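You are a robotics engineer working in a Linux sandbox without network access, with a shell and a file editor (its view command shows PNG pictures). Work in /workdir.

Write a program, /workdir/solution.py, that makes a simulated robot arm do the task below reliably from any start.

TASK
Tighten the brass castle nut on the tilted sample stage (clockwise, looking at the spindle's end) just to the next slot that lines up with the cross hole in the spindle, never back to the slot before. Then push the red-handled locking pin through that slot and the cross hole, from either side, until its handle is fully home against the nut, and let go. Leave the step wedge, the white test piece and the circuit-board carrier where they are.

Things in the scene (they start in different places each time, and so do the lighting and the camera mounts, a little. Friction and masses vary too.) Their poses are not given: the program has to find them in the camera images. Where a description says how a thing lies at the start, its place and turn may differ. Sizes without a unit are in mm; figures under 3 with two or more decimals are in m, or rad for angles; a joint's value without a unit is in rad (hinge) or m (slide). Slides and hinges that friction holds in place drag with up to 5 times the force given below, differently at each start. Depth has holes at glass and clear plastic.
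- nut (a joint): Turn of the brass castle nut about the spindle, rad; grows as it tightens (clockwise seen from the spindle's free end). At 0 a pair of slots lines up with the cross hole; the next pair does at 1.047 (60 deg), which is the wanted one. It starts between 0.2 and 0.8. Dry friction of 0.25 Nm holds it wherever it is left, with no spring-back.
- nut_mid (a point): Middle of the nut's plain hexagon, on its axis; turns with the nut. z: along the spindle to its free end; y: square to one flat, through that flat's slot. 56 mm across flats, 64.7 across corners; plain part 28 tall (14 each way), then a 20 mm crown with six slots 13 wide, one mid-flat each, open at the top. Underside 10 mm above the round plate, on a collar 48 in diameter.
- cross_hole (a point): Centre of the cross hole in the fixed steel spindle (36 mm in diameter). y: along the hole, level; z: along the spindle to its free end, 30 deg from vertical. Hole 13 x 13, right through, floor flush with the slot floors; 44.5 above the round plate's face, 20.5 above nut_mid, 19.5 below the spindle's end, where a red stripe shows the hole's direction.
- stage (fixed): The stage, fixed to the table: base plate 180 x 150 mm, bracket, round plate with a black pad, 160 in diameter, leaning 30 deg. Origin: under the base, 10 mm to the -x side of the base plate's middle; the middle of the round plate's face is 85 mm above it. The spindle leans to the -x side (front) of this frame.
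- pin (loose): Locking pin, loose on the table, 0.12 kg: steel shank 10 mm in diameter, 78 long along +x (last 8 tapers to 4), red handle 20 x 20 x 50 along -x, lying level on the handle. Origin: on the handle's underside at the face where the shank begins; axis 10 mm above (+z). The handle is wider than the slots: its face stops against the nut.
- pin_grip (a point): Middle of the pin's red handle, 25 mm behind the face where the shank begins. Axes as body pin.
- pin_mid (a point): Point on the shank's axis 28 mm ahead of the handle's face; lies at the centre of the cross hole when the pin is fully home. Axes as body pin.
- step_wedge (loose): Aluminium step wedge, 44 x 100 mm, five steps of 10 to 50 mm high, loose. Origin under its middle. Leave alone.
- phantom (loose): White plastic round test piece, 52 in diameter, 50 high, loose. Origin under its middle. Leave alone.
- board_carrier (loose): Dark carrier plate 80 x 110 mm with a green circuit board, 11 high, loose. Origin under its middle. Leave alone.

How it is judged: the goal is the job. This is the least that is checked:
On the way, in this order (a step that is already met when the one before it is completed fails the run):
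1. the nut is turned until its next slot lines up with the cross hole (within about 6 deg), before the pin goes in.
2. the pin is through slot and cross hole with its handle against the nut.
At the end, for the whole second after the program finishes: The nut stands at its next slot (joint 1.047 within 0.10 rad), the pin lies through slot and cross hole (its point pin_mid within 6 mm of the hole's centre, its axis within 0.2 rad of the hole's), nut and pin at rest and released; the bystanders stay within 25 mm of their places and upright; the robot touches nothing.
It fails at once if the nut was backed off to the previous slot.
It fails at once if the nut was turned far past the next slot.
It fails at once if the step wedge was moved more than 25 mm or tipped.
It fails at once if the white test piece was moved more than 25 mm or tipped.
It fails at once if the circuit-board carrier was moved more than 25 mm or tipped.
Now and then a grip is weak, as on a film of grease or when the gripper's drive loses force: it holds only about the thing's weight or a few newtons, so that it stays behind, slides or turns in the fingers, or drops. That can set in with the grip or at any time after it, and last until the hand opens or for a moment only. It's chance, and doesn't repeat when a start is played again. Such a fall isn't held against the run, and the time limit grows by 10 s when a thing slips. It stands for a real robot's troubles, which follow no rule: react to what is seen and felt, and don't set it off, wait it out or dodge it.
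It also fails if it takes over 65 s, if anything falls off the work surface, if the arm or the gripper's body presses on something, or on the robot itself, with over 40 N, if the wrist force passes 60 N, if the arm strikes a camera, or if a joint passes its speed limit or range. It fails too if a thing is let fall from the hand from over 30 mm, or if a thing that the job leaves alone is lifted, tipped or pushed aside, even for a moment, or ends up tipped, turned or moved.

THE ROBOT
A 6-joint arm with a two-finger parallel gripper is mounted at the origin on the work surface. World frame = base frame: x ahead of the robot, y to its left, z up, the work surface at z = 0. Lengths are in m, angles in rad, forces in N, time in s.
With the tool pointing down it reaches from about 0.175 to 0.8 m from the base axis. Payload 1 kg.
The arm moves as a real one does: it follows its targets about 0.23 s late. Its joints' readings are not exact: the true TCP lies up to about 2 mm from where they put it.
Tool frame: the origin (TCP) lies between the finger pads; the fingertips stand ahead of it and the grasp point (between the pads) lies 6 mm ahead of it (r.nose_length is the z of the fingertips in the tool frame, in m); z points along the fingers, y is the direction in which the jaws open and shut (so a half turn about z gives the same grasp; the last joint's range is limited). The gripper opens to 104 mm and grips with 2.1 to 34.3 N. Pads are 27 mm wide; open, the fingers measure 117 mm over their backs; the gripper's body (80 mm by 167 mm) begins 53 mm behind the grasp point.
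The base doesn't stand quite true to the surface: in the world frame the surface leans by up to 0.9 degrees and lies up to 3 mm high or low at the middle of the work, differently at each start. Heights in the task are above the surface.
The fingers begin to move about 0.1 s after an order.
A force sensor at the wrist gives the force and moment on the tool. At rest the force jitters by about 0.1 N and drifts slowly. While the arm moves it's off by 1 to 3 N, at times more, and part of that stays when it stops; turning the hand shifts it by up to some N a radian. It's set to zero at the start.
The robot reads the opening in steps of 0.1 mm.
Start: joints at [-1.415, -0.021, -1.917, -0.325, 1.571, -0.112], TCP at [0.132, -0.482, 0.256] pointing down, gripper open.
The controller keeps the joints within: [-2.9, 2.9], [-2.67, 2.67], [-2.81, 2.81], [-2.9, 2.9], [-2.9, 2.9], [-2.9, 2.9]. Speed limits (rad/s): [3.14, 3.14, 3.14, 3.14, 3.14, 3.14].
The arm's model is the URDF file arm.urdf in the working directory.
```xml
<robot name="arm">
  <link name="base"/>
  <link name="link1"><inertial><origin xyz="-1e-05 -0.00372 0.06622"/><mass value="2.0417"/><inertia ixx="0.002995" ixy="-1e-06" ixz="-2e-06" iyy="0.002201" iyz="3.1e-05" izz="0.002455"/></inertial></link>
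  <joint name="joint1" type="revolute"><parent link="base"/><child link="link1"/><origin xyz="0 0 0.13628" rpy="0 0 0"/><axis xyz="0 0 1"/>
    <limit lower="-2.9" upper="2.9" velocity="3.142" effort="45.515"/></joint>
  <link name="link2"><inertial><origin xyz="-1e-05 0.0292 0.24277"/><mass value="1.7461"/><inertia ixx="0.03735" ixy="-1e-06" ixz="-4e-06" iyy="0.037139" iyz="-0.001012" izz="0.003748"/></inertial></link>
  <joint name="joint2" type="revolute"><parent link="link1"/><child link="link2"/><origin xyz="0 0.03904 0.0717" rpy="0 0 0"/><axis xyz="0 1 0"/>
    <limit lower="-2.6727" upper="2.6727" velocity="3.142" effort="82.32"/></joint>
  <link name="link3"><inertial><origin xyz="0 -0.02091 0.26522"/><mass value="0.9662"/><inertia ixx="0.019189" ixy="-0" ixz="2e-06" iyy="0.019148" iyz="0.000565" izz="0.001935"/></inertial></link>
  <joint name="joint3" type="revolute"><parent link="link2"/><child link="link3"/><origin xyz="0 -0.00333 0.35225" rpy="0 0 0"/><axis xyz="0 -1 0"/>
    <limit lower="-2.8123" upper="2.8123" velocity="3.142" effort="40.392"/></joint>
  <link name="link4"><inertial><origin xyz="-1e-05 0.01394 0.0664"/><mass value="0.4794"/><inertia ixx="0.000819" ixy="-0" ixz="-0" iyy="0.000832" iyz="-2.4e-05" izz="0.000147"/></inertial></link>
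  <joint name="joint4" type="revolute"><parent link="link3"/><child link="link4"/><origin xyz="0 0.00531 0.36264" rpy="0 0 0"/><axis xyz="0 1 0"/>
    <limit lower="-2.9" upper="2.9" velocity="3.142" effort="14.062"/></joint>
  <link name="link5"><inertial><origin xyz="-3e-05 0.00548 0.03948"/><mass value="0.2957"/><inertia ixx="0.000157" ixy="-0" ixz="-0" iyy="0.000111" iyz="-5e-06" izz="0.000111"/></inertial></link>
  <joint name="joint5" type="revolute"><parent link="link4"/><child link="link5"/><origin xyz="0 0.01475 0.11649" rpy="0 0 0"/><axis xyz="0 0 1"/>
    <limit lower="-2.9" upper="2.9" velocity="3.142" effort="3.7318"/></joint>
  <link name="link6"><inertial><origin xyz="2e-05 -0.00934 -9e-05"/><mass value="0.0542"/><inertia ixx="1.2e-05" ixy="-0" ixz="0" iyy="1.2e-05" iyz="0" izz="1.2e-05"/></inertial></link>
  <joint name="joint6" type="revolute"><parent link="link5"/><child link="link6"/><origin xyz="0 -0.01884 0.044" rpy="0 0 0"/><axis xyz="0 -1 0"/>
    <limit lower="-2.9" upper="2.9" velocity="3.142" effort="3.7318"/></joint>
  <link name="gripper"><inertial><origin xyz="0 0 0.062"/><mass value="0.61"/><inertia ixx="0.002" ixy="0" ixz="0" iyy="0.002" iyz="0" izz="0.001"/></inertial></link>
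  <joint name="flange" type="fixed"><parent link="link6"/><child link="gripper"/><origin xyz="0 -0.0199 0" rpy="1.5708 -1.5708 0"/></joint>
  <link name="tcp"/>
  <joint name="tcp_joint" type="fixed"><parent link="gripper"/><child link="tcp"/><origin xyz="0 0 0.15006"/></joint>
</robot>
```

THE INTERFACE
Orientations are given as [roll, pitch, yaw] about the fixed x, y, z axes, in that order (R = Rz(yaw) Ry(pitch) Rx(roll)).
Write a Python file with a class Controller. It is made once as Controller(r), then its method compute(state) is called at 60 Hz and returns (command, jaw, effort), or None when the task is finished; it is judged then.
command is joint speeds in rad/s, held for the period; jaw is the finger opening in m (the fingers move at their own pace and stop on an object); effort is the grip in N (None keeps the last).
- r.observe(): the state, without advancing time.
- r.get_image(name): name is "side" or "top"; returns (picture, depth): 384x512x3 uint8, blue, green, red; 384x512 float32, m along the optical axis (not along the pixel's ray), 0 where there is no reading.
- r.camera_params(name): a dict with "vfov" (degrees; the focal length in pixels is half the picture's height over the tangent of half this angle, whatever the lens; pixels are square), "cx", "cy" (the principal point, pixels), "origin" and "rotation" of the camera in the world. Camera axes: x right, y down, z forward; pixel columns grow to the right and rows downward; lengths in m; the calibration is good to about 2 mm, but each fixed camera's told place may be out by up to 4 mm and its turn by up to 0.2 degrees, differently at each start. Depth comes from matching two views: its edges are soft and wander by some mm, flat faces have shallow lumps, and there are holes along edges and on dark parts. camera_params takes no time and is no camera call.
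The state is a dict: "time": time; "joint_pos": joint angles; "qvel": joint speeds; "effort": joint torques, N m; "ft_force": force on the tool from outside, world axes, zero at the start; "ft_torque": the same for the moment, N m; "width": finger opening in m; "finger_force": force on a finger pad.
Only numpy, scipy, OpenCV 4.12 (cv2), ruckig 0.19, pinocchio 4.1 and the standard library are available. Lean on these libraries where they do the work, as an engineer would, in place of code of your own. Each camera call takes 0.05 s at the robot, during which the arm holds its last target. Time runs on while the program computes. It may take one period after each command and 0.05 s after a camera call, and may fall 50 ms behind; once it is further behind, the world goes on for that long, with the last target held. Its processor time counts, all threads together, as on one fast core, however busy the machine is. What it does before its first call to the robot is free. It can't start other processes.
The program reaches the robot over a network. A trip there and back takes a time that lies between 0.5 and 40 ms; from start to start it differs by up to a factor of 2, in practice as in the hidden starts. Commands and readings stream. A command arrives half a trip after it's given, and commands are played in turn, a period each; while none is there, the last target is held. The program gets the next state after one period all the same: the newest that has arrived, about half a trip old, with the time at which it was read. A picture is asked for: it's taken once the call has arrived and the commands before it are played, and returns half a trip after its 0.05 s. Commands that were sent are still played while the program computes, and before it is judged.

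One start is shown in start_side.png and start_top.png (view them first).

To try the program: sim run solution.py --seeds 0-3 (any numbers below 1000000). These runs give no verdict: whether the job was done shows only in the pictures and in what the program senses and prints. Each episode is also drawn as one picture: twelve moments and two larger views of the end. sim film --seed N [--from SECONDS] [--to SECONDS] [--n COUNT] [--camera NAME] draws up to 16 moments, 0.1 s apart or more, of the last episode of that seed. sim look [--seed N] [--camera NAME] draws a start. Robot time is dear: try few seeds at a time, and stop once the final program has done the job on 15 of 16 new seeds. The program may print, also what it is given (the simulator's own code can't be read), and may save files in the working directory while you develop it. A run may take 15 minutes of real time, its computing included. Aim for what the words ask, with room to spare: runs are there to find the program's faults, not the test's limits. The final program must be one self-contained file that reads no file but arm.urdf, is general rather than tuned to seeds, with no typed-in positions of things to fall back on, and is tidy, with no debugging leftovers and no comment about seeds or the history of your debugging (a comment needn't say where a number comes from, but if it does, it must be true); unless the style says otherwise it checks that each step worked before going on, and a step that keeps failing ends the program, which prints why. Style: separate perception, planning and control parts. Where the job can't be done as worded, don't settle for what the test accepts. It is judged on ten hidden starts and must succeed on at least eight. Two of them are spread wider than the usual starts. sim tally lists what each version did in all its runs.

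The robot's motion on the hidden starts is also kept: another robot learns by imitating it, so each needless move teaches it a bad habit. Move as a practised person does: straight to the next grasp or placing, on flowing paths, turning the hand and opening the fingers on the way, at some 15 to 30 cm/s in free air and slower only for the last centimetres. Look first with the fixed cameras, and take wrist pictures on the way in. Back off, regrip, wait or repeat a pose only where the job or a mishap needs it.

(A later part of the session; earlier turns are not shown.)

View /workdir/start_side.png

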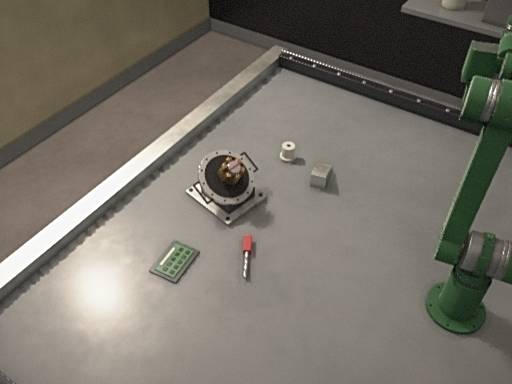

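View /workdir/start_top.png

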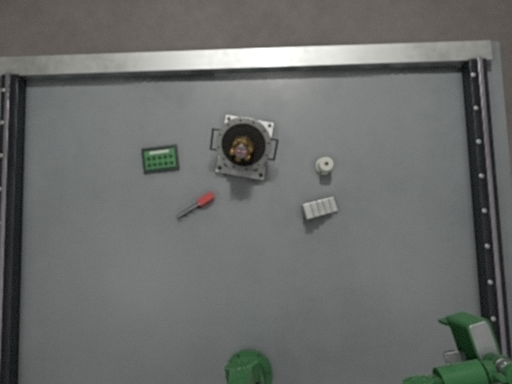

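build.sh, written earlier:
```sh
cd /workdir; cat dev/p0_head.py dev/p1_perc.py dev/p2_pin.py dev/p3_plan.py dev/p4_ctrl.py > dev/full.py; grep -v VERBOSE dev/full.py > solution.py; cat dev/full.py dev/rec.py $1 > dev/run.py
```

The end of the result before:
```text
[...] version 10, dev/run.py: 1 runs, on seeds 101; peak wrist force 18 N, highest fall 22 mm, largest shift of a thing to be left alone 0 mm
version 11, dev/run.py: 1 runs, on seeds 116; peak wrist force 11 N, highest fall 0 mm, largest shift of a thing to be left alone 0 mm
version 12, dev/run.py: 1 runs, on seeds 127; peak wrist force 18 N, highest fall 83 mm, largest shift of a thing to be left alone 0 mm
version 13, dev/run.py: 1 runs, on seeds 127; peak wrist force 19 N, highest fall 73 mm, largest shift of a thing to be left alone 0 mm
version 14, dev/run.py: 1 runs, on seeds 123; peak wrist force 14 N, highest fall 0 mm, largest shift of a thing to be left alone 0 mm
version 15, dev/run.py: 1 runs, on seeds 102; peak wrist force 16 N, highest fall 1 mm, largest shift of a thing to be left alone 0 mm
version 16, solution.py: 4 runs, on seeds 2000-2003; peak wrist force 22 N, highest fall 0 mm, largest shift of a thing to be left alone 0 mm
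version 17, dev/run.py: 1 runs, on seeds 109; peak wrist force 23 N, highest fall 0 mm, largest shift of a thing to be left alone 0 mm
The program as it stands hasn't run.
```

```bash
cd /workdir; cat > dev/t11.py <<'E'
import pickle,sys,glob,time
sys.path[:0]=['.','dev'];import solution as S;from solution import *
np.set_printoptions(precision=1,suppress=True,linewidth=220,floatmode='fixed')
def starts():
    for f in sorted(glob.glob('dev/s[0-9]*.pkl')+glob.glob('dev/logs/1??*')):
        D=pickle.load(open(f,'rb'))
        yield f,([(D[n+'_p'],D[n][0]) for n in('top','side')] if 'top' in D else [(D['params'][x[0]],x[3]) for x in D['im'][:2]])
if __name__=='__main__':
  for f,I in starts():
    V=[View(Camera(p),*im) for p,im in I];o=[v.camera.origin.copy() for v in V]
    pl=[table_plane(v)@[.5,0,1] for v in V]
    t=time.process_time();st=find_stage(V);t=time.process_time()-t;p=find_pin(V,st)
    n=[len(screw_rays(v,dark_spots(v),st)[0]) for v in V]
    print(f[-9:],st.centre*1e3,'h%.1f'%(-st.height(np.array([.5,0,0]))*1e3),np.array(pl)*1e3,'yaw%.1f'%np.degrees(st.yaw),*[(v.camera.origin-a)*1e3 for v,a in zip(V,o)],n,np.degrees([find_nut_angle([v],st) or np.nan for v in V]),p and p.centre*1e3,'%.2f'%t, getattr(S,'DBG',''))
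E
python3 dev/t11.py
```

```text
ogs/1.pkl [575.6  55.4  84.2] h0.2 [-8.9 -7.9] yaw15.3 [-1.6 -0.3  3.9] [ 1.6  0.3 -4.3] [11, 13] [27.1 29.8] [ 426.2 -184.8   11.5] 0.24 
/101f.pkl [542.4  -6.3  83.1] h-2.7 [ 3.4 -4.4] yaw3.1 [ 2.7 -5.4 -2.5] [-2.8  5.5  8.5] [15, 6] [12.9 10.6] [ 567.2 -148.3    9.7] 0.22 
/102f.pkl [555.8 126.8  88.5] h2.3 [-0.3 -4.5] yaw-6.9 [-2.6 -0.4 -2.2] [ 2.6  0.4 -2.9] [15, 14] [15.5 17.0] [ 554.9 -263.7   11.0] 0.21 
/109f.pkl [539.9  22.0  81.6] h-3.4 [ 0.6 -5.5] yaw-5.5 [ 3.5 -1.6 -4.9] [-3.5  1.7 12.4] [16, 3] [14.9 40.4] [ 571.0 -343.1   12.5] 0.24 
s/110.pkl [554.3 -65.2  89.2] h3.6 [-8.4  3.2] yaw0.1 [4.8 0.6 1.1] [-4.7 -0.6 -9.3] [16, 13] [40.4 39.0] [ 605.0 -209.4   14.7] 0.24 
/116f.pkl [609.8  54.0  87.9] h2.1 [2.8 6.1] yaw15.4 [-0.0  1.2  1.0] [ 0.0 -1.2 -5.8] [14, 13] [17.7 19.7] [576.7 -96.2  12.6] 0.19 
/123f.pkl [608.9   2.1  87.7] h3.3 [1.3 7.5] yaw-10.8 [-2.5 -1.0 -3.8] [ 2.4  1.1 -3.7] [16, 14] [27.5 28.0] [ 676.5 -183.2   11.2] 0.21 
/127f.pkl [ 483.9 -120.4   88.3] h3.6 [-2.6  6.5] yaw14.0 [-2.5  2.4 -5.3] [ 2.6 -2.4 -2.8] [16, 12] [38.9 38.9] [399.9 286.1  14.5] 0.22 
ev/s0.pkl [535.0 -31.8  84.7] h0.1 [ 4.3 -1.0] yaw-16.7 [-4.1  1.5  0.5] [ 4.1 -1.5 -0.7] [12, 14] [15.5 15.3] [ 559.9 -218.8    8.2] 0.24 
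ev/s1.pkl [575.3  55.5  84.5] h0.5 [-8.8 -8.1] yaw15.3 [-1.6 -0.2  3.3] [ 1.6  0.2 -4.4] [11, 13] [27.1 29.7] [ 426.1 -184.5   11.8] 0.24 
/s100.pkl [624.4 -88.4  81.5] h-2.6 [-1.4  3.3] yaw-15.6 [-0.8  5.5  8.1] [ 0.9 -5.5 -2.2] [9, 14] [45.4 45.4] [ 561.3 -331.3    7.9] 0.23 
/s103.pkl [496.0 -35.4  84.5] h-0.3 [-0.2 -1.6] yaw12.4 [-3.6  2.9  5.2] [ 3.6 -2.9 -4.6] [14, 12] [12.5 14.3] [ 472.2 -348.9    8.7] 0.23 
/s104.pkl [682.4  86.8  80.9] h-2.8 [-3.0  0.2] yaw-12.8 [ 2.1 -2.3  1.4] [-2.0  2.3  4.9] [13, 11] [20.7 47.9] [ 408.9 -183.5    7.3] 0.23 
/s107.pkl [601.7 -91.3  80.7] h-4.6 [-2.0 -1.8] yaw7.8 [-3.2  6.4 15.8] [ 3.2 -6.3 -5.3] [4, 13] [43.5 41.7] [ 561.3 -417.0    8.3] 0.24 
/s108.pkl [545.9  94.2  88.5] h2.1 [ 2.7 -1.3] yaw-5.1 [ 0.8  4.1 -3.5] [-0.8 -4.1 -1.3] [15, 13] [32.5 30.8] [511.4 384.3  16.9] 0.22 
/s112.pkl [582.1  62.7  86.6] h1.1 [0.1 1.5] yaw-16.5 [-2.2 -1.5  0.1] [ 2.2  1.5 -2.6] [14, 15] [22.5 22.9] [ 649.9 -257.1   15.3] 0.24 
/s113.pkl [ 599.1 -125.6   80.2] h-3.9 [8.0 2.7] yaw3.8 [-3.4  2.7 16.3] [ 3.4 -2.8 -7.6] [3, 13] [18.6 17.9] [422.4 296.3  26.2] 0.22 
/s120.pkl [506.7  39.1  79.7] h-4.9 [-8.4 -1.1] yaw5.5 [1.5 0.6 6.6] [-1.5 -0.4  4.5] [10, 12] [16.6 16.1] [ 458.2 -237.9    8.2] 0.24 
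/s121.pkl [529.3   6.3  86.5] h1.5 [-4.1 -4.4] yaw2.7 [ 3.7  6.0 -1.8] [-3.7 -6.0 -1.4] [16, 13] [22.7 23.6] [434.0 270.1  14.1] 0.24 
/s122.pkl [703.4 -81.3  88.2] h2.6 [7.0 7.6] yaw-10.2 [ 0.6  0.7 -0.6] [-0.6 -0.7 -5.1] [12, 14] [30.5 30.5] [ 567.9 -180.9   14.3] 0.24 
/s128.pkl [467.1  85.6  81.9] h-3.6 [ 9.3 -4.6] yaw-3.1 [ 2.0 -2.4 -1.2] [-2.0  2.3  9.4] [12, 7] [44.9 13.7] [ 569.2 -133.7    5.8] 0.22 
/s129.pkl [527.0 -96.4  83.1] h-1.7 [0.2 6.2] yaw13.7 [-0.9 -1.7  6.9] [ 0.8  1.7 -3.1] [5, 9] [31.2 31.8] [ 599.1 -379.0    7.5] 0.23 
ev/s2.pkl [464.0 -93.7  86.0] h2.2 [-1.4 -5.5] yaw-13.9 [ 0.3  3.9 -5.7] [-0.3 -3.9  0.8] [16, 13] [30.0 28.5] [402.0 308.3  15.9] 0.24 
ev/s3.pkl [585.8 -82.2  88.3] h2.0 [ 1.4 -1.8] yaw2.8 [-2.0  4.1 -2.3] [ 2.1 -4.1 -2.3] [16, 13] [45.2 43.8] [ 371.6 -298.3   10.3] 0.23 
ev/s4.pkl [607.8  35.9  81.2] h-2.6 [ 7.2 -6.0] yaw-14.4 [0.5 1.1 6.2] [-0.5 -1.1 -0.3] [7, 15] [34.7 34.4] [558.2 202.6   7.3] 0.22 
ev/s5.pkl [640.8 -79.0  83.6] h-0.4 [-4.9 -2.6] yaw-7.5 [0.0 1.7 1.2] [-0.0 -1.7 -0.4] [12, 13] [21.2 19.5] [ 483.1 -183.0    7.5] 0.22 
ev/s6.pkl [554.4  73.7  83.7] h-0.9 [ 0.6 -4.2] yaw-4.4 [-0.0  1.9  8.4] [ 0.0 -1.9 -6.4] [7, 13] [14.5 16.5] [457.1 244.3  10.5] 0.24 
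ev/s7.pkl [610.7 110.7  88.6] h1.3 [-3.0  5.8] yaw-9.3 [-0.1  3.8  0.7] [ 0.2 -3.8 -3.7] [15, 15] [17.2 18.1] [ 500.1 -232.9    8.9] 0.23
```

```bash
cd /workdir; cat > dev/t12.py <<'E'
from t11 import *
want=sys.argv[1:];tiles=[]
for f,I in starts():
    for w in want:
        if w[:-1] not in f:continue
        V=[View(Camera(p),*im) for p,im in I];st=find_stage(V);i='ts'.index(w[-1]);v=V[i]
        u=v.camera.project(st.centre);k=5;im=cv2.warpAffine(I[i][1][0],np.array([[k,0,250-k*u[0]],[0,k,240-k*u[1]]]),(500,500),flags=cv2.INTER_CUBIC)
        d=lambda P,c:[cv2.circle(im,tuple(((p-u)*k+[250,240]).astype(int)),1,c,-1) for p in v.camera.project(P)]
        d(screw_heads(st),(0,0,255));d(v.camera.origin+pad_edge_rays(v,st,.004),(0,255,0));d(stripe_corners(st),(255,0,255));cv2.putText(im,w,(5,20),0,.7,(255,0,255),2);tiles.append(im)
while len(tiles)%3:tiles.append(tiles[0]*0)
cv2.imwrite('pics/a.png',np.vstack([np.hstack(tiles[i:i+3]) for i in range(0,len(tiles),3)]))
E
python3 dev/t12.py s107t s113t s129t s104s s128s s120t s6t s120s s108t
```

View /workdir/pics/a.png

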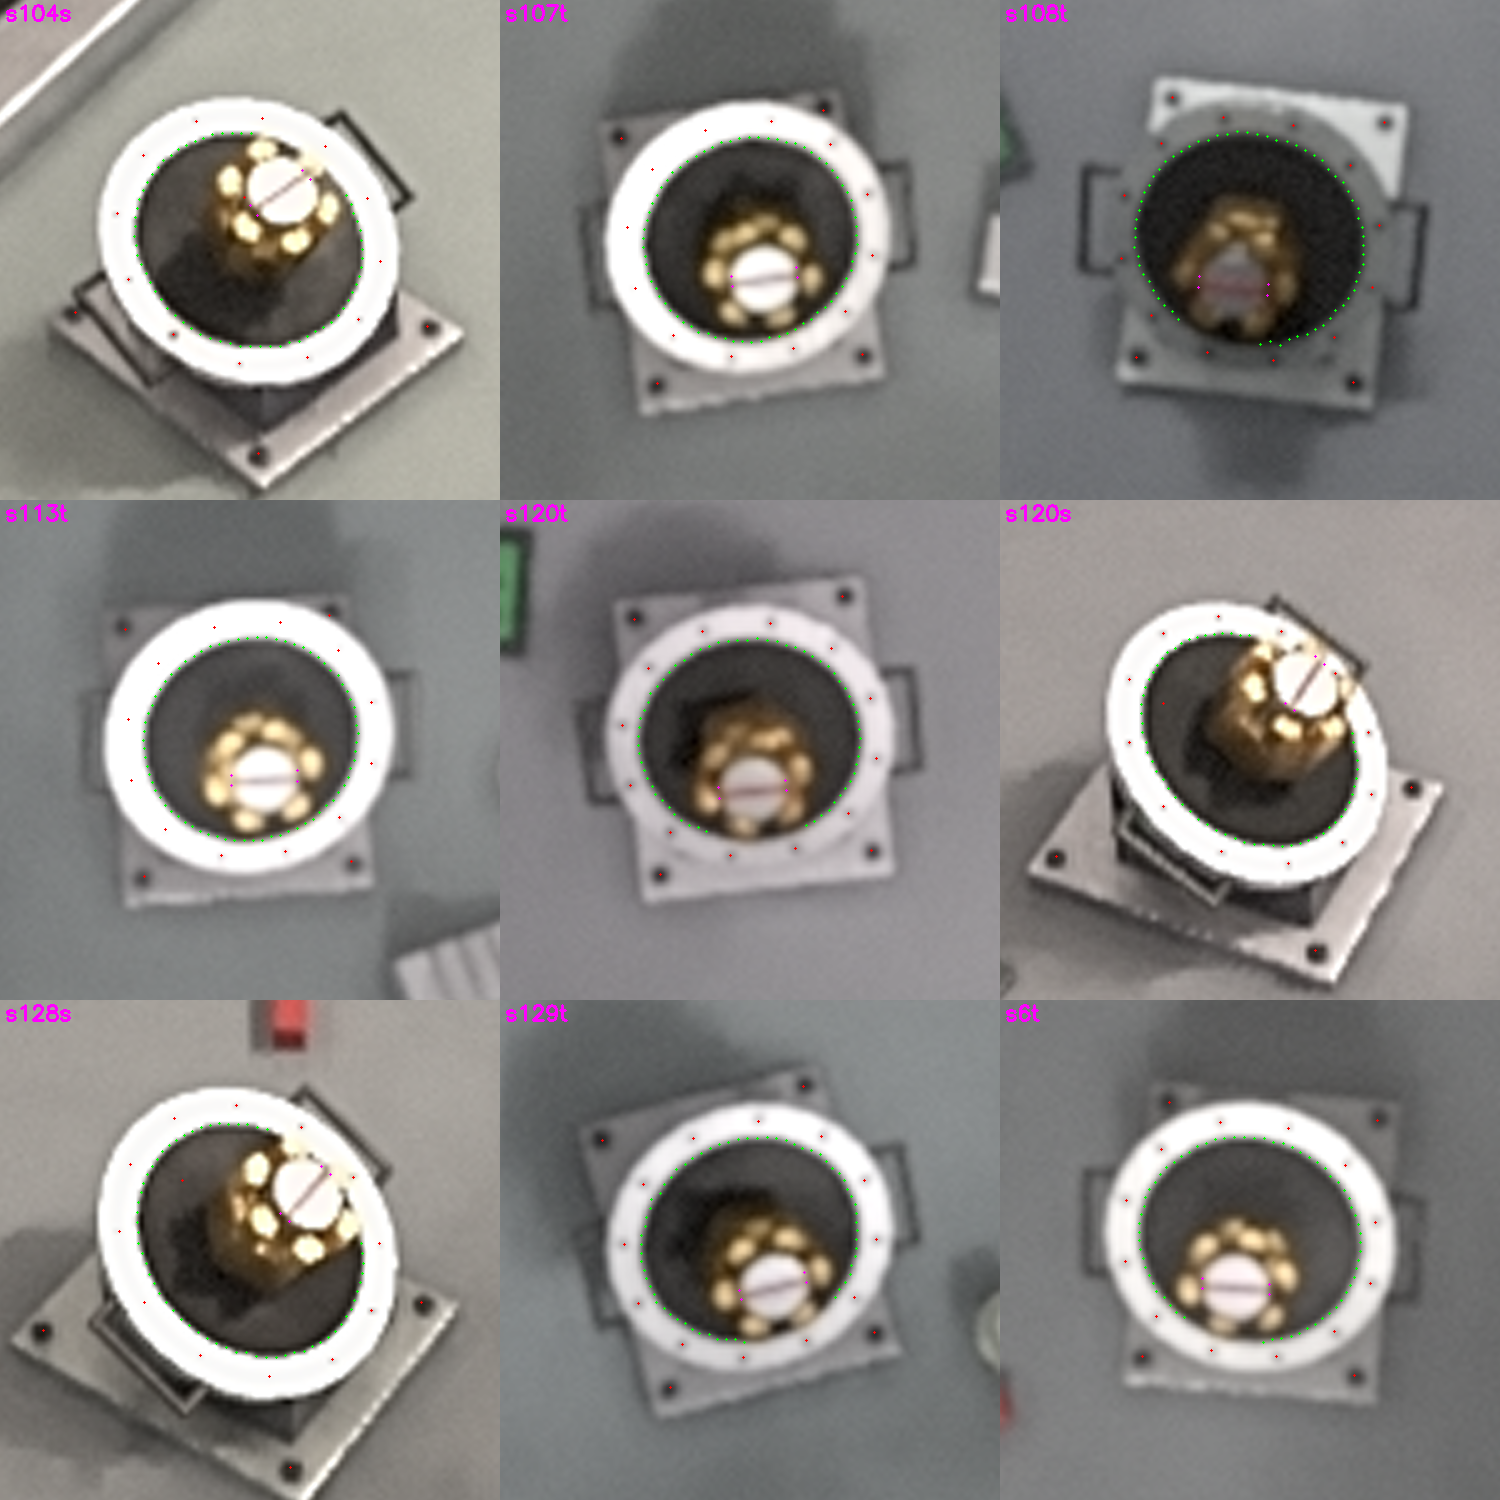

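```bash
cd /workdir; cat > /tmp/e.py <<'E'
import sys;sys.path.insert(0,'dev');from ed import *
P1.cut('def adjust_stage','def find_stage','''def adjust_stage(views, stage, edges, screws, told):
    """Fit the stage and the cameras' origins to the rays, within the known tolerances.
    Each view has some freedom in its scale and in the pad's size, which glare shrinks."""
    def residuals(x):
        trial = Stage(x[:3], stage.table, x[3])
        normal, pad, heads = trial.plate[:, 2], trial.on_spindle(PAD_HEIGHT), screw_heads(trial)
        table_middle = np.array([0.5, 0.0, 0.0])
        parts = [[trial.height(table_middle) / 0.002]]
        for own, given, edge, (index, rays) in zip(x[4:].reshape(-1, 5), told, edges, screws):
            origin, scale, pad_radius = own[:3], own[3], own[4]
            apparent = pad + (origin - pad) * scale
            rim = meet_plane(apparent, edge, pad, normal) - pad
            misses = np.cross(heads[index] - apparent, rays) / np.linalg.norm(rays, axis=1)[:, None]
            errors = np.r_[(np.linalg.norm(rim, axis=1) - pad_radius) / 0.001, misses.ravel() / 0.0005]
            parts += [errors / (1 + errors ** 2 / 4) ** 0.3, (origin - given) / 0.003,
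                      [(scale - 1) / 0.01, (pad_radius - PAD_RADIUS) / 0.002]]
        return np.concatenate(parts)

    start = np.r_[stage.centre, stage.yaw, np.ravel([[*view.camera.origin, 1, PAD_RADIUS] for view in views])]
    fit = least_squares(residuals, start, method="lm", xtol=1e-5, ftol=1e-4).x
    globals()["DBG"] = (fit[4:].reshape(-1, 5)[:, 3:] * [100, 1000]).ravel() # VERBOSE
    for view, own in zip(views, fit[4:].reshape(-1, 5)):
        view.camera.origin = own[:3]
    return Stage(fit[:3], stage.table, fit[3])


''')
P1.sub('''    return np.maximum((xx + yy) / 2 - np.hypot((xx - yy) / 2, xy), 0)''','''    return np.maximum((xx + yy) / 2 - np.hypot((xx - yy) / 2, xy), 0)''')
E
python3 /tmp/e.py; bash dev/build.sh; sed -i 's/import solution as S;from solution import \*/import full as S;from full import */' dev/t11.py; python3 dev/t11.py
```

```text
ogs/1.pkl [576.1  54.0  84.4] h0.4 [-8.9 -7.9] yaw15.4 [-0.3 -1.5 -0.2] [ 0.3  1.5 -0.7] [11, 13] [27.2 29.8] [ 426.7 -185.8   11.9] 0.25 [ 99.9  62.0 100.3  63.6]
/101f.pkl [539.6  -1.2  85.8] h0.1 [ 3.4 -4.4] yaw3.1 [-0.1 -0.3 -0.1] [ 0.1  0.3 -0.0] [15, 6] [12.9 11.1] [ 564.2 -143.0   12.3] 0.26 [ 99.9  62.5 100.2  61.1]
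/102f.pkl [557.1 125.5  86.8] h0.6 [-0.3 -4.5] yaw-6.9 [-1.7 -2.1 -0.9] [ 1.8  2.1 -0.5] [15, 14] [15.5 17.0] [ 556.0 -266.1    9.4] 0.22 [ 99.6  62.5 100.1  63.5]
/109f.pkl [537.0  27.4  83.8] h-1.0 [ 0.6 -5.5] yaw-5.7 [ 0.3  3.9 -0.4] [-0.3 -3.8  2.6] [15, 3] [14.6 40.3] [ 568.5 -337.6   14.3] 0.27 [99.5 62.4 99.5 60.3]
s/110.pkl [555.9 -67.8  87.6] h2.0 [-8.4  3.2] yaw0.1 [ 6.2 -1.8  1.0] [-6.1  1.8 -5.6] [16, 13] [40.5 39.0] [ 606.7 -212.0   13.1] 0.27 [99.9 62.6 99.6 63.1]
/116f.pkl [611.4  51.9  86.6] h0.8 [2.8 6.1] yaw15.4 [ 1.5 -0.9  0.0] [-1.5  0.9 -1.9] [14, 13] [17.7 19.8] [578.0 -98.6  11.4] 0.24 [99.8 62.3 99.7 63.2]
/123f.pkl [610.6   0.3  85.5] h1.1 [1.3 7.5] yaw-10.8 [-1.7 -2.9 -1.0] [ 1.7  2.9 -1.6] [16, 14] [27.5 28.0] [ 678.4 -185.7    9.0] 0.27 [99.2 62.2 99.9 63.2]
/127f.pkl [ 485.7 -123.7   85.1] h0.4 [-2.6  6.5] yaw14.0 [-1.5 -0.2 -0.8] [ 1.5  0.2 -0.0] [16, 12] [39.0 39.0] [401.1 285.6  11.1] 0.29 [99.1 62.6 99.4 62.8]
ev/s0.pkl [535.8 -33.2  84.2] h-0.5 [ 4.3 -1.0] yaw-16.8 [-3.2  0.1 -0.9] [ 3.2 -0.1  1.9] [13, 14] [15.5 15.3] [ 560.7 -220.1    7.7] 0.25 [ 99.4  61.8 100.1  63.4]
ev/s1.pkl [576.1  54.0  84.5] h0.4 [-8.8 -8.1] yaw15.4 [-0.3 -1.5 -0.2] [ 0.3  1.5 -0.7] [11, 13] [27.2 29.8] [ 426.7 -185.8   11.9] 0.27 [ 99.9  62.1 100.3  63.6]
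/s100.pkl [624.6 -89.8  82.8] h-1.2 [-1.4  3.3] yaw-15.6 [1.1 3.6 0.2] [-1.0 -3.6  2.6] [9, 14] [45.4 45.3] [ 561.5 -331.8    9.4] 0.26 [100.2  61.8  99.8  63.2]
/s103.pkl [497.1 -37.9  84.5] h-0.3 [-0.2 -1.6] yaw12.4 [-2.0  0.3 -0.2] [ 2.0 -0.3  1.0] [15, 12] [12.6 14.4] [ 472.9 -350.5    9.0] 0.26 [100.0  61.8  99.7  63.3]
/s104.pkl [679.6  89.4  83.5] h-0.3 [-3.0  0.2] yaw-12.8 [0.1 0.6 0.2] [-0.1 -0.6  0.4] [13, 11] [20.7 46.9] [ 407.7 -179.9    9.9] 0.26 [100.1  62.2 100.0  61.6]
/s107.pkl [601.2 -93.0  84.1] h-1.2 [-2.0 -1.8] yaw7.9 [ 0.0  3.4 -0.1] [-0.0 -3.4  2.9] [4, 13] [43.6 41.8] [ 560.7 -415.1   12.1] 0.26 [100.1  60.9  99.6  63.3]
/s108.pkl [547.4  92.9  86.2] h-0.1 [ 2.7 -1.3] yaw-5.1 [ 1.5  2.3 -0.4] [-1.5 -2.3  0.7] [15, 13] [32.5 30.8] [512.7 384.3  14.6] 0.29 [99.0 62.1 99.8 63.1]
/s112.pkl [582.8  61.8  86.2] h0.7 [0.1 1.5] yaw-16.5 [-1.5 -2.3 -0.7] [ 1.5  2.3 -0.8] [14, 15] [22.6 22.9] [ 650.4 -258.0   15.0] 0.27 [ 99.7  62.1 100.1  63.2]
/s113.pkl [ 598.2 -126.3   84.2] h0.2 [8.0 2.7] yaw3.8 [-0.5 -0.0 -0.3] [ 0.5  0.0 -0.1] [3, 13] [18.5 18.0] [426.5 290.2  13.0] 0.29 [99.7 60.5 99.6 63.1]
/s120.pkl [504.9  41.4  83.5] h-1.1 [-8.4 -1.1] yaw5.4 [0.4 3.1 0.2] [-0.4 -3.1  2.3] [10, 11] [16.6 16.2] [ 456.6 -233.7   12.1] 0.27 [100.1  61.5 100.0  61.7]
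/s121.pkl [530.7   4.5  84.5] h-0.5 [-4.1 -4.4] yaw2.8 [4.6 4.1 0.2] [-4.6 -4.1  1.0] [16, 13] [22.8 23.7] [435.0 269.4  12.0] 0.29 [99.4 62.4 99.8 63.1]
/s122.pkl [705.2 -83.3  86.7] h1.0 [7.0 7.6] yaw-10.2 [ 1.8 -1.1  0.3] [-1.8  1.1 -2.5] [12, 14] [30.5 30.5] [ 569.1 -183.1   12.7] 0.26 [99.6 62.5 99.7 63.0]
/s128.pkl [464.8  89.5  85.0] h-0.6 [ 9.3 -4.6] yaw-3.2 [-0.2  1.7 -0.1] [ 0.3 -1.7  1.5] [12, 7] [44.8 13.5] [ 566.5 -128.8    8.7] 0.27 [ 99.6  61.9 100.1  61.3]
/s129.pkl [526.4 -95.7  85.4] h0.7 [0.2 6.2] yaw13.7 [-0.5 -1.8 -0.1] [ 0.5  1.8 -1.4] [5, 9] [31.2 31.8] [ 597.9 -376.8   10.0] 0.25 [ 99.8  61.4 100.0  62.5]
ev/s2.pkl [465.1 -95.8  83.2] h-0.6 [-1.4 -5.5] yaw-13.9 [ 0.9  2.5 -0.6] [-0.9 -2.5  1.9] [16, 13] [30.0 28.5] [402.7 308.3  13.4] 0.26 [ 99.4  63.0 100.0  63.1]
ev/s3.pkl [588.0 -85.3  86.0] h-0.3 [ 1.4 -1.8] yaw2.8 [-0.6  1.3 -0.6] [ 0.6 -1.3  1.3] [15, 13] [45.3 43.9] [ 372.7 -302.1    7.9] 0.26 [99.4 62.3 99.7 63.3]
ev/s4.pkl [606.7  36.2  83.4] h-0.4 [ 7.2 -6.0] yaw-14.4 [1.0 1.7 0.1] [-1.0 -1.7  0.7] [7, 15] [34.6 34.4] [557.4 202.2   9.3] 0.27 [ 99.8  61.6 100.0  62.4]
ev/s5.pkl [641.0 -79.5  83.6] h-0.3 [-4.9 -2.6] yaw-7.5 [ 0.5  1.2 -0.0] [-0.5 -1.2  0.6] [12, 13] [21.2 19.5] [ 483.2 -183.4    7.6] 0.25 [99.9 62.4 99.9 62.6]
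ev/s6.pkl [555.1  71.6  84.8] h0.2 [ 0.6 -4.2] yaw-4.3 [1.6 0.6 0.3] [-1.6 -0.6 -0.8] [7, 13] [14.5 16.5] [457.8 242.1  11.3] 0.23 [100.1  61.6  99.6  63.0]
ev/s7.pkl [612.4 108.9  87.2] h-0.1 [-3.0  5.8] yaw-9.3 [1.4 1.9 0.1] [-1.4 -1.9  0.1] [15, 15] [17.2 18.2] [ 501.2 -235.2    7.6] 0.27 [99.5 62.1 99.7 63.1]
```

```bash
cd /workdir; cat > dev/t13.py <<'E'
from t11 import *
for f,I in starts():
    V=[View(Camera(p),*im) for p,im in I];st=find_stage(V)
    angles = np.linspace(0, 2 * np.pi, 120, endpoint=False)
    spokes = np.c_[np.cos(angles), np.sin(angles)] @ st.plate[:, :2].T
    P = st.on_spindle(NUT_TOP) + spokes * (TOOTH_CIRCLE + np.array([-0.002, 0, 0.002]))[:, None, None]
    o=[]
    for v,(p,im) in zip(V,I):
        b,g,r=cv2.split(im[0].astype(np.float32))
        for m in (v.brass,r-.7*b,r-.5*b,r):
            x=np.sqrt(np.maximum(v.sample(m,P).mean(0),1));z=x/x.mean()@np.exp(-6j*angles)/120
            o.append('%5.1f(%.2f)'%(np.degrees(np.angle(z))/6%60,abs(z)))
        o.append('|')
    print(f[-9:],*o)
E
python3 dev/t13.py
```

```text
ogs/1.pkl  27.2(0.05)  27.2(0.08)  27.2(0.09)  27.1(0.11) |  29.8(0.05)  29.6(0.05)  29.4(0.05)  29.1(0.06) |
/101f.pkl  12.9(0.05)  13.2(0.08)  13.3(0.09)  13.3(0.10) |  11.1(0.05)  13.2(0.05)  13.7(0.06)  14.1(0.07) |
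/102f.pkl  15.5(0.05)  15.7(0.07)  15.7(0.08)  15.8(0.09) |  17.0(0.06)  17.0(0.07)  17.0(0.08)  16.9(0.08) |
/109f.pkl  14.6(0.05)  14.5(0.07)  14.5(0.08)  14.6(0.10) |  40.3(0.06)  16.6(0.04)  15.5(0.06)  15.1(0.09) |
s/110.pkl  40.5(0.05)  40.7(0.07)  40.8(0.07)  40.9(0.09) |  39.0(0.05)  39.6(0.07)  39.8(0.08)  40.0(0.10) |
/116f.pkl  17.7(0.06)  17.6(0.07)  17.5(0.08)  17.5(0.08) |  19.8(0.04)  19.4(0.04)  19.0(0.04)  18.5(0.04) |
/123f.pkl  27.5(0.04)  27.7(0.06)  27.8(0.06)  27.9(0.08) |  28.0(0.05)  28.1(0.08)  28.2(0.09)  28.2(0.11) |
/127f.pkl  39.0(0.04)  39.2(0.05)  39.2(0.05)  39.3(0.06) |  39.0(0.05)  40.3(0.03)  41.0(0.03)  42.2(0.03) |
ev/s0.pkl  15.5(0.05)  15.2(0.08)  15.1(0.10)  15.1(0.11) |  15.3(0.05)  15.4(0.07)  15.4(0.09)  15.4(0.10) |
ev/s1.pkl  27.2(0.05)  27.1(0.08)  27.1(0.09)  27.1(0.11) |  29.8(0.05)  29.6(0.05)  29.4(0.05)  29.1(0.06) |
/s100.pkl  45.4(0.07)  45.3(0.08)  45.3(0.09)  45.2(0.10) |  45.3(0.03)  45.2(0.05)  45.2(0.07)  45.2(0.09) |
/s103.pkl  12.6(0.05)  12.1(0.08)  12.1(0.09)  11.9(0.11) |  14.4(0.03)  14.9(0.04)  14.7(0.05)  14.6(0.06) |
/s104.pkl  20.7(0.05)  20.6(0.07)  20.6(0.08)  20.7(0.10) |  46.9(0.00)  20.6(0.06)  20.5(0.08)  20.5(0.12) |
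/s107.pkl  43.6(0.06)  43.3(0.09)  43.2(0.10)  43.1(0.12) |  41.8(0.05)  43.4(0.07)  43.8(0.08)  44.2(0.09) |
/s108.pkl  32.5(0.04)  32.4(0.06)  32.4(0.07)  32.3(0.08) |  30.8(0.05)  32.0(0.07)  32.4(0.08)  32.7(0.10) |
/s112.pkl  22.6(0.04)  22.5(0.06)  22.4(0.07)  22.4(0.08) |  22.9(0.05)  22.7(0.08)  22.7(0.09)  22.7(0.10) |
/s113.pkl  18.5(0.04)  18.3(0.07)  18.2(0.08)  18.1(0.09) |  18.0(0.03)  17.3(0.05)  17.1(0.06)  17.0(0.07) |
/s120.pkl  16.6(0.05)  17.0(0.07)  17.1(0.08)  17.2(0.09) |  16.2(0.05)  17.6(0.05)  17.7(0.06)  17.7(0.07) |
/s121.pkl  22.8(0.04)  22.6(0.05)  22.5(0.06)  22.5(0.06) |  23.7(0.04)  24.0(0.04)  24.0(0.04)  23.9(0.04) |
/s122.pkl  30.5(0.05)  30.7(0.06)  30.7(0.06)  30.7(0.06) |  30.5(0.04)  30.0(0.07)  29.9(0.08)  29.9(0.10) |
/s128.pkl  44.8(0.04)  44.7(0.06)  44.7(0.07)  44.7(0.09) |  13.5(0.03)  46.0(0.04)  45.5(0.06)  45.3(0.09) |
/s129.pkl  31.2(0.06)  31.2(0.10)  31.3(0.12)  31.3(0.14) |  31.8(0.05)  31.3(0.07)  31.2(0.08)  31.1(0.09) |
ev/s2.pkl  30.0(0.04)  29.5(0.06)  29.4(0.07)  29.2(0.08) |  28.5(0.04)  28.8(0.05)  28.9(0.06)  29.0(0.08) |
ev/s3.pkl  45.3(0.04)  45.5(0.06)  45.5(0.06)  45.5(0.07) |  43.9(0.04)  44.7(0.05)  45.1(0.05)  45.6(0.06) |
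ev/s4.pkl  34.6(0.06)  34.7(0.09)  34.7(0.10)  34.7(0.13) |  34.4(0.06)  34.2(0.10)  34.1(0.12)  34.1(0.15) |
ev/s5.pkl  21.2(0.05)  21.0(0.08)  21.0(0.09)  20.9(0.10) |  19.5(0.02)  20.3(0.04)  20.4(0.06)  20.5(0.07) |
ev/s6.pkl  14.5(0.07)  14.5(0.09)  14.5(0.10)  14.5(0.11) |  16.5(0.05)  16.1(0.07)  16.0(0.08)  15.8(0.10) |
ev/s7.pkl  17.2(0.04)  16.7(0.07)  16.6(0.08)  16.4(0.09) |  18.2(0.05)  18.0(0.07)  18.1(0.08)  18.2(0.10) |
```

```bash
cd /workdir; python3 - <<'E'
import pickle,glob,numpy as np
for f in sorted(glob.glob('dev/logs/*.pkl')):
    L=pickle.load(open(f,'rb'))['log'];w=[l['st']['width']*1e3 for l in L if l['tag'].endswith('turn_nut')]
    print(f,len(w),np.round(np.array(w)[np.linspace(0,len(w)-1,10).astype(int)],1))
E
```

```text
dev/logs/0.pkl 96 [55.9 55.9 55.9 55.9 55.9 55.9 55.9 55.9 55.9 55.9]
dev/logs/1.pkl 83 [55.9 55.9 55.9 55.9 55.9 55.9 55.9 55.9 55.9 55.9]
dev/logs/101f.pkl 106 [56. 56. 56. 56. 56. 56. 56. 56. 56. 56.]
dev/logs/102f.pkl 94 [55.9 55.9 55.9 55.9 55.9 55.9 55.9 55.9 55.9 55.9]
dev/logs/109f.pkl 86 [60.3 60.3 60.3 60.3 60.3 60.3 60.3 60.3 60.3 60.4]
dev/logs/110.pkl 67 [55.9 55.9 55.9 55.9 55.9 55.9 55.9 55.9 55.9 55.9]
dev/logs/116f.pkl 94 [55.9 55.9 55.9 55.9 55.9 55.9 55.9 55.9 55.9 55.9]
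dev/logs/123f.pkl 79 [55.9 55.9 55.9 55.9 55.9 55.9 55.9 55.9 55.9 55.9]
dev/logs/127f.pkl 66 [55.9 55.9 55.9 55.9 55.9 55.9 55.9 55.9 55.9 55.9]
dev/logs/2.pkl 77 [55.9 55.9 55.9 55.9 55.9 55.9 55.9 55.9 55.9 55.9]
dev/logs/3.pkl 60 [55.9 55.9 55.9 55.9 55.9 55.9 55.9 55.9 55.9 55.9]
Traceback (most recent call last):
  File "<stdin>", line 4, in <module>
IndexError: index 0 is out of bounds for axis 0 with size 0
```

```bash
cd /workdir; cat > /tmp/e.py <<'E'
import sys;sys.path.insert(0,'dev');from ed import *
P1.sub('''    It is the phase of the sixth harmonic of the brass round the tops of the teeth.''','''    It is the phase of the sixth harmonic of the brightness round the tops of the teeth.''')
P1.sub('''view.sample(view.brass, points).mean(axis=0), 1))''','''view.sample(view.grey + view.brass, points).mean(axis=0), 1))''')
P2.sub('''def find_pin(views, stage, least_seen=0.5):
    """The pose of the pin, or None if no camera sees the given share of its handle."""''','''def find_pin(views, stage, strict=False):
    """The pose of the pin, or None if too little of it shows. Strictly, handle and shank must be in plain sight."""
    least_handle, least_shank = (0.8, 0.55) if strict else (0.5, 0.0)''')
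P2.sub('< least_seen:','< least_handle:')
P2.sub('if abs(ahead - behind) < 0.08:','if abs(ahead - behind) < 0.08 or max(ahead, behind) < least_shank:')
P3.cut('def nut_slack','def move_time','''def nut_slack(width):
    """How far the nut is turned out of square in the jaws when they are this far apart."""
    return max(width - NUT_FLATS, 0.0) / SLACK_WIDENING


''')
P3.sub('''PIN_OPENING = 0.040
''','''SLACK_WIDENING = 0.023  # The jaws stand this much wider per radian that the nut is out of square.
PIN_OPENING = 0.040
''')
P3.sub('def grip_room(self, pose, needed):','def grip_room(self, pose, needed, opening=PIN_OPENING):')
P3.sub('self.hand_room(moved(pose, EZ * lift), PIN_OPENING))','self.hand_room(moved(pose, EZ * lift), opening))')
P3.sub('''    def nut_way(''','''    def pin_opening(self, pose):
        """The opening with which to come down on the pin: wider where there is room to spare."""
        return next((opening for opening in (0.058, 0.048) if self.grip_room(pose, 0.010, opening) >= 0.010),
                    PIN_OPENING)

    def nut_way(''')
P4.sub('''NUT_TOLERANCE = 0.085
''','''NUT_TOLERANCE = 0.085
SQUARE_TOLERANCE = 0.06
''')
P4.sub('''        self.centring = []  # Grasp''','''        self.skew_guess = 1  # Which way to try next if the jaws sit askew on the nut.
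        self.centring = []  # Grasp''')
P4.sub('self.tighten_nut, 5)','self.tighten_nut, 7)')
P4.sub('''            if not NUT_FLATS - 0.002 < arm.width < NUT_FLATS + 0.006:
                raise Mishap("the fingers did not close on the nut's flats")
''','''            if not NUT_FLATS - 0.002 < arm.width < 2 * NUT_RADIUS + 0.002:
                raise Mishap("the fingers did not close on the nut")
            if nut_slack(arm.width) > SQUARE_TOLERANCE:
                # The opening tells by how much but not which way, so the ways are tried in turn.
                self.skew_guess *= -1
                self.nut_angle += self.skew_guess * nut_slack(arm.width)
                raise Mishap("the jaws sit askew on the nut")
''')
P4.sub('''            if step >= len(yaws) and abs(nut_yaw - lined_up) < 0.008:
                return
''','''            if step >= len(yaws) and abs(nut_yaw - lined_up) < 0.008:
                break
''')
P4.sub('''        if abs(nut_yaw - lined_up) > 0.025:
            raise Mishap("the nut did not get to the slot")''','''        if abs(nut_yaw - lined_up) > 0.025 or slack > SQUARE_TOLERANCE:
            raise Mishap("the nut did not get squarely to the slot")''')
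P4.sub('for swing, least_seen in ((0.0, 0.8), (0.4, 0.7), (0.4, 0.5), (-1.2, 0.5)):','for swing, strict in ((0.0, True), (0.4, True), (0.4, False), (-1.2, False)):')
P4.sub('find_pin(self.look(), self.stage, least_seen)','find_pin(self.look(), self.stage, strict)')
P4.sub('''        arm, up = self.arm, self.stage.up

        def narrow_fingers(share):
            if share > NARROWING_SHARE:
                arm.jaw = PIN_OPENING

        self.pin, pose = None, grip.pose(pin, up)
        if self.stage.height(pin.centre) < HANDLE_WIDTH:
            self.rest_pose = pose
        path = self.planner.route(arm.target, pose, PIN_OPENING, leave''','''        arm, up = self.arm, self.stage.up
        self.pin, pose = None, grip.pose(pin, up)
        opening = self.planner.pin_opening(pose)

        def narrow_fingers(share):
            if share > NARROWING_SHARE:
                arm.jaw = opening

        if self.stage.height(pin.centre) < HANDLE_WIDTH:
            self.rest_pose = pose
        path = self.planner.route(arm.target, pose, opening, leave''')
E
python3 /tmp/e.py; bash dev/build.sh; sed -i 's/^np.set_print/S.VERBOSE=1\nnp.set_print/' dev/t11.py; python3 dev/t11.py | cut -c1-170
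cat > dev/hk_skew.py <<'E'
_sv=Job.survey
def sv(s):
    yield from _sv(s);print('nut seen at',s.nut_angle);s.nut_angle+=SKEW
Job.survey=sv
SKEW=-.2
E
```

```text
pin [ 427.0 -186.0   12.0] [ 0.9  0.4 -0.0] [0.9 0.1] [1.0, 0.99]
ogs/1.pkl [576.1  54.0  84.4] h0.4 [-8.9 -7.9] yaw15.4 [-0.3 -1.5 -0.2] [ 0.3  1.5 -0.7] [11, 13] [27.1 29.1] [ 426.7 -185.8   11.9] 0.30 [ 99.9  62.0 100.3  63.6]
pin [ 564.0 -143.0   12.0] [-0.5  0.8 -0.0] [0.2 0.8] [0.99, 0.36]
/101f.pkl [539.6  -1.2  85.8] h0.1 [ 3.4 -4.4] yaw3.1 [-0.1 -0.3 -0.1] [ 0.1  0.3 -0.0] [15, 6] [13.3 13.9] [ 564.2 -143.0   12.3] 0.29 [ 99.9  62.5 100.2  61.1]
pin [ 556.0 -266.0    9.0] [-1.0  0.1 -0.0] [1.0 0.0] [0.96, 0.71]
/102f.pkl [557.1 125.5  86.8] h0.6 [-0.3 -4.5] yaw-6.9 [-1.7 -2.1 -0.9] [ 1.8  2.1 -0.5] [15, 14] [15.8 16.8] [ 556.0 -266.1    9.4] 0.25 [ 99.6  62.5 100.1  63.5]
pin [ 568.0 -338.0   14.0] [ 0.9  0.5 -0.0] [0.0 0.8] [0.99, 0.93]
/109f.pkl [537.0  27.4  83.8] h-1.0 [ 0.6 -5.5] yaw-5.7 [ 0.3  3.9 -0.4] [-0.3 -3.8  2.6] [15, 3] [14.6 15.2] [ 568.5 -337.6   14.3] 0.27 [99.5 62.4 99.5 60.3]
pin [ 607.0 -212.0   13.0] [ 1.0 -0.0  0.0] [0.8 0.1] [1.0]
s/110.pkl [555.9 -67.8  87.6] h2.0 [-8.4  3.2] yaw0.1 [ 6.2 -1.8  1.0] [-6.1  1.8 -5.6] [16, 13] [40.8 40.0] [ 606.7 -212.0   13.1] 0.27 [99.9 62.6 99.6 63.1]
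pin [578.0 -99.0  11.0] [0.1 1.0 0.0] [0.2 0.7] [1.0, 0.99]
/116f.pkl [611.4  51.9  86.6] h0.8 [2.8 6.1] yaw15.4 [ 1.5 -0.9  0.0] [-1.5  0.9 -1.9] [14, 13] [17.5 18.4] [578.0 -98.6  11.4] 0.24 [99.8 62.3 99.7 63.2]
pin [ 678.0 -186.0    9.0] [-0.9  0.4  0.0] [1.1 0.0] [0.98, 0.87]
/123f.pkl [610.6   0.3  85.5] h1.1 [1.3 7.5] yaw-10.8 [-1.7 -2.9 -1.0] [ 1.7  2.9 -1.6] [16, 14] [27.9 28.3] [ 678.4 -185.7    9.0] 0.28 [99.2 62.2 99.9 63.2]
pin [401.0 286.0  11.0] [0.8 0.6 0.0] [0.0 1.1] [0.99, 0.96]
/127f.pkl [ 485.7 -123.7   85.1] h0.4 [-2.6  6.5] yaw14.0 [-1.5 -0.2 -0.8] [ 1.5  0.2 -0.0] [16, 12] [39.3 41.9] [401.1 285.6  11.1] 0.29 [99.1 62.6 99.4 62.8]
pin [ 561.0 -220.0    8.0] [0.9 0.3 0.0] [0.3 1.2] [0.99, 0.9]
ev/s0.pkl [535.8 -33.2  84.2] h-0.5 [ 4.3 -1.0] yaw-16.8 [-3.2  0.1 -0.9] [ 3.2 -0.1  1.9] [13, 14] [15.1 15.3] [ 560.7 -220.1    7.7] 0.25 [ 99.4  61.8 100.1  63.4]
pin [ 427.0 -186.0   12.0] [ 0.9  0.4 -0.0] [0.9 0.1] [1.0, 0.99]
ev/s1.pkl [576.1  54.0  84.5] h0.4 [-8.8 -8.1] yaw15.4 [-0.3 -1.5 -0.2] [ 0.3  1.5 -0.7] [11, 13] [27.1 29.1] [ 426.7 -185.8   11.9] 0.26 [ 99.9  62.1 100.3  63.6]
pin [ 562.0 -332.0    9.0] [ 0.4  0.9 -0.0] [0.8 0.0] [0.99, 0.95]
/s100.pkl [624.6 -89.8  82.8] h-1.2 [-1.4  3.3] yaw-15.6 [1.1 3.6 0.2] [-1.0 -3.6  2.6] [9, 14] [45.2 45.2] [ 561.5 -331.8    9.4] 0.27 [100.2  61.8  99.8  63.2]
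pin [ 473.0 -351.0    9.0] [1.0 0.1 0.0] [0.5 0.1] [0.99, 0.94]
/s103.pkl [497.1 -37.9  84.5] h-0.3 [-0.2 -1.6] yaw12.4 [-2.0  0.3 -0.2] [ 2.0 -0.3  1.0] [15, 12] [12.0 14.4] [ 472.9 -350.5    9.0] 0.26 [100.0  61.8  99.7  63.3]
pin [ 408.0 -180.0   10.0] [-0.5  0.9  0.0] [0.1 0.8] [1.0, 0.87]
/s104.pkl [679.6  89.4  83.5] h-0.3 [-3.0  0.2] yaw-12.8 [0.1 0.6 0.2] [-0.1 -0.6  0.4] [13, 11] [20.7 20.5] [ 407.7 -179.9    9.9] 0.27 [100.1  62.2 100.0  61.6]
pin [ 561.0 -415.0   12.0] [-0.5  0.8 -0.0] [0.6 0.0] [0.97, 0.85]
/s107.pkl [601.2 -93.0  84.1] h-1.2 [-2.0 -1.8] yaw7.9 [ 0.0  3.4 -0.1] [-0.0 -3.4  2.9] [4, 13] [43.2 44.2] [ 560.7 -415.1   12.1] 0.27 [100.1  60.9  99.6  63.3]
pin [513.0 384.0  15.0] [0.8 0.6 0.0] [0.1 1.0] [0.98, 0.92]
/s108.pkl [547.4  92.9  86.2] h-0.1 [ 2.7 -1.3] yaw-5.1 [ 1.5  2.3 -0.4] [-1.5 -2.3  0.7] [15, 13] [32.4 32.6] [512.7 384.3  14.6] 0.32 [99.0 62.1 99.8 63.1]
pin [ 650.0 -258.0   15.0] [1.0 0.2 0.0] [0.0 0.8] [0.99, 0.94]
/s112.pkl [582.8  61.8  86.2] h0.7 [0.1 1.5] yaw-16.5 [-1.5 -2.3 -0.7] [ 1.5  2.3 -0.8] [14, 15] [22.4 22.7] [ 650.4 -258.0   15.0] 0.28 [ 99.7  62.1 100.1  63.2]
pin [426.0 290.0  13.0] [-0.9  0.4  0.0] [0.1 0.8] [0.97, 0.97]
/s113.pkl [ 598.2 -126.3   84.2] h0.2 [8.0 2.7] yaw3.8 [-0.5 -0.0 -0.3] [ 0.5  0.0 -0.1] [3, 13] [18.0 17.1] [426.5 290.2  13.0] 0.26 [99.7 60.5 99.6 63.1]
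pin [ 457.0 -234.0   12.0] [-0.7  0.7 -0.0] [0.9 0.0] [1.0, 0.88]
/s120.pkl [504.9  41.4  83.5] h-1.1 [-8.4 -1.1] yaw5.4 [0.4 3.1 0.2] [-0.4 -3.1  2.3] [10, 11] [17.1 17.6] [ 456.6 -233.7   12.1] 0.27 [100.1  61.5 100.0  61.7]
pin [435.0 269.0  12.0] [0.9 0.4 0.0] [0.9 0.1] [0.98, 0.91]
/s121.pkl [530.7   4.5  84.5] h-0.5 [-4.1 -4.4] yaw2.8 [4.6 4.1 0.2] [-4.6 -4.1  1.0] [16, 13] [22.6 23.8] [435.0 269.4  12.0] 0.27 [99.4 62.4 99.8 63.1]
pin [ 569.0 -183.0   13.0] [1.0 0.0 0.0] [0.1 0.9] [1.0, 0.96]
/s122.pkl [705.2 -83.3  86.7] h1.0 [7.0 7.6] yaw-10.2 [ 1.8 -1.1  0.3] [-1.8  1.1 -2.5] [12, 14] [30.7 30.0] [ 569.1 -183.1   12.7] 0.27 [99.6 62.5 99.7 63.0]
pin [ 567.0 -129.0    9.0] [-0.5  0.9  0.0] [0.2 0.7] [0.99, 0.92]
/s128.pkl [464.8  89.5  85.0] h-0.6 [ 9.3 -4.6] yaw-3.2 [-0.2  1.7 -0.1] [ 0.3 -1.7  1.5] [12, 7] [44.6 45.4] [ 566.5 -128.8    8.7] 0.27 [ 99.6  61.9 100.1  61.3]
pin [ 598.0 -377.0   10.0] [-0.6  0.8 -0.0] [0.9 0.0] [0.97, 0.83]
/s129.pkl [526.4 -95.7  85.4] h0.7 [0.2 6.2] yaw13.7 [-0.5 -1.8 -0.1] [ 0.5  1.8 -1.4] [5, 9] [31.3 31.1] [ 597.9 -376.8   10.0] 0.26 [ 99.8  61.4 100.0  62.5]
pin [403.0 308.0  13.0] [0.9 0.4 0.0] [1.0 0.1] [0.98, 0.94]
ev/s2.pkl [465.1 -95.8  83.2] h-0.6 [-1.4 -5.5] yaw-13.9 [ 0.9  2.5 -0.6] [-0.9 -2.5  1.9] [16, 13] [29.3 29.0] [402.7 308.3  13.4] 0.27 [ 99.4  63.0 100.0  63.1]
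pin [ 373.0 -302.0    8.0] [0.8 0.6 0.0] [0.7 0.0] [0.99, 0.97]
ev/s3.pkl [588.0 -85.3  86.0] h-0.3 [ 1.4 -1.8] yaw2.8 [-0.6  1.3 -0.6] [ 0.6 -1.3  1.3] [15, 13] [45.5 45.6] [ 372.7 -302.1    7.9] 0.29 [99.4 62.3 99.7 63.3]
pin [557.0 202.0   9.0] [ 0.5  0.8 -0.0] [0.8 0.0] [0.98, 0.97]
ev/s4.pkl [606.7  36.2  83.4] h-0.4 [ 7.2 -6.0] yaw-14.4 [1.0 1.7 0.1] [-1.0 -1.7  0.7] [7, 15] [34.7 34.1] [557.4 202.2   9.3] 0.26 [ 99.8  61.6 100.0  62.4]
pin [ 483.0 -183.0    8.0] [1.0 0.0 0.0] [0.7 0.1] [0.99, 0.99]
ev/s5.pkl [641.0 -79.5  83.6] h-0.3 [-4.9 -2.6] yaw-7.5 [ 0.5  1.2 -0.0] [-0.5 -1.2  0.6] [12, 13] [20.9 20.5] [ 483.2 -183.4    7.6] 0.26 [99.9 62.4 99.9 62.6]
pin [458.0 242.0  11.0] [-0.4  0.9  0.0] [1.1 0.1] [0.97, 0.92]
ev/s6.pkl [555.1  71.6  84.8] h0.2 [ 0.6 -4.2] yaw-4.3 [1.6 0.6 0.3] [-1.6 -0.6 -0.8] [7, 13] [14.5 15.8] [457.8 242.1  11.3] 0.26 [100.1  61.6  99.6  63.0]
pin [ 501.0 -235.0    8.0] [-0.8  0.6  0.0] [0.1 0.9] [0.99, 0.92]
ev/s7.pkl [612.4 108.9  87.2] h-0.1 [-3.0  5.8] yaw-9.3 [1.4 1.9 0.1] [-1.4 -1.9  0.1] [15, 15] [16.5 18.1] [ 501.2 -235.2    7.6] 0.30 [99.5 62.1 99.7 63.1]
```

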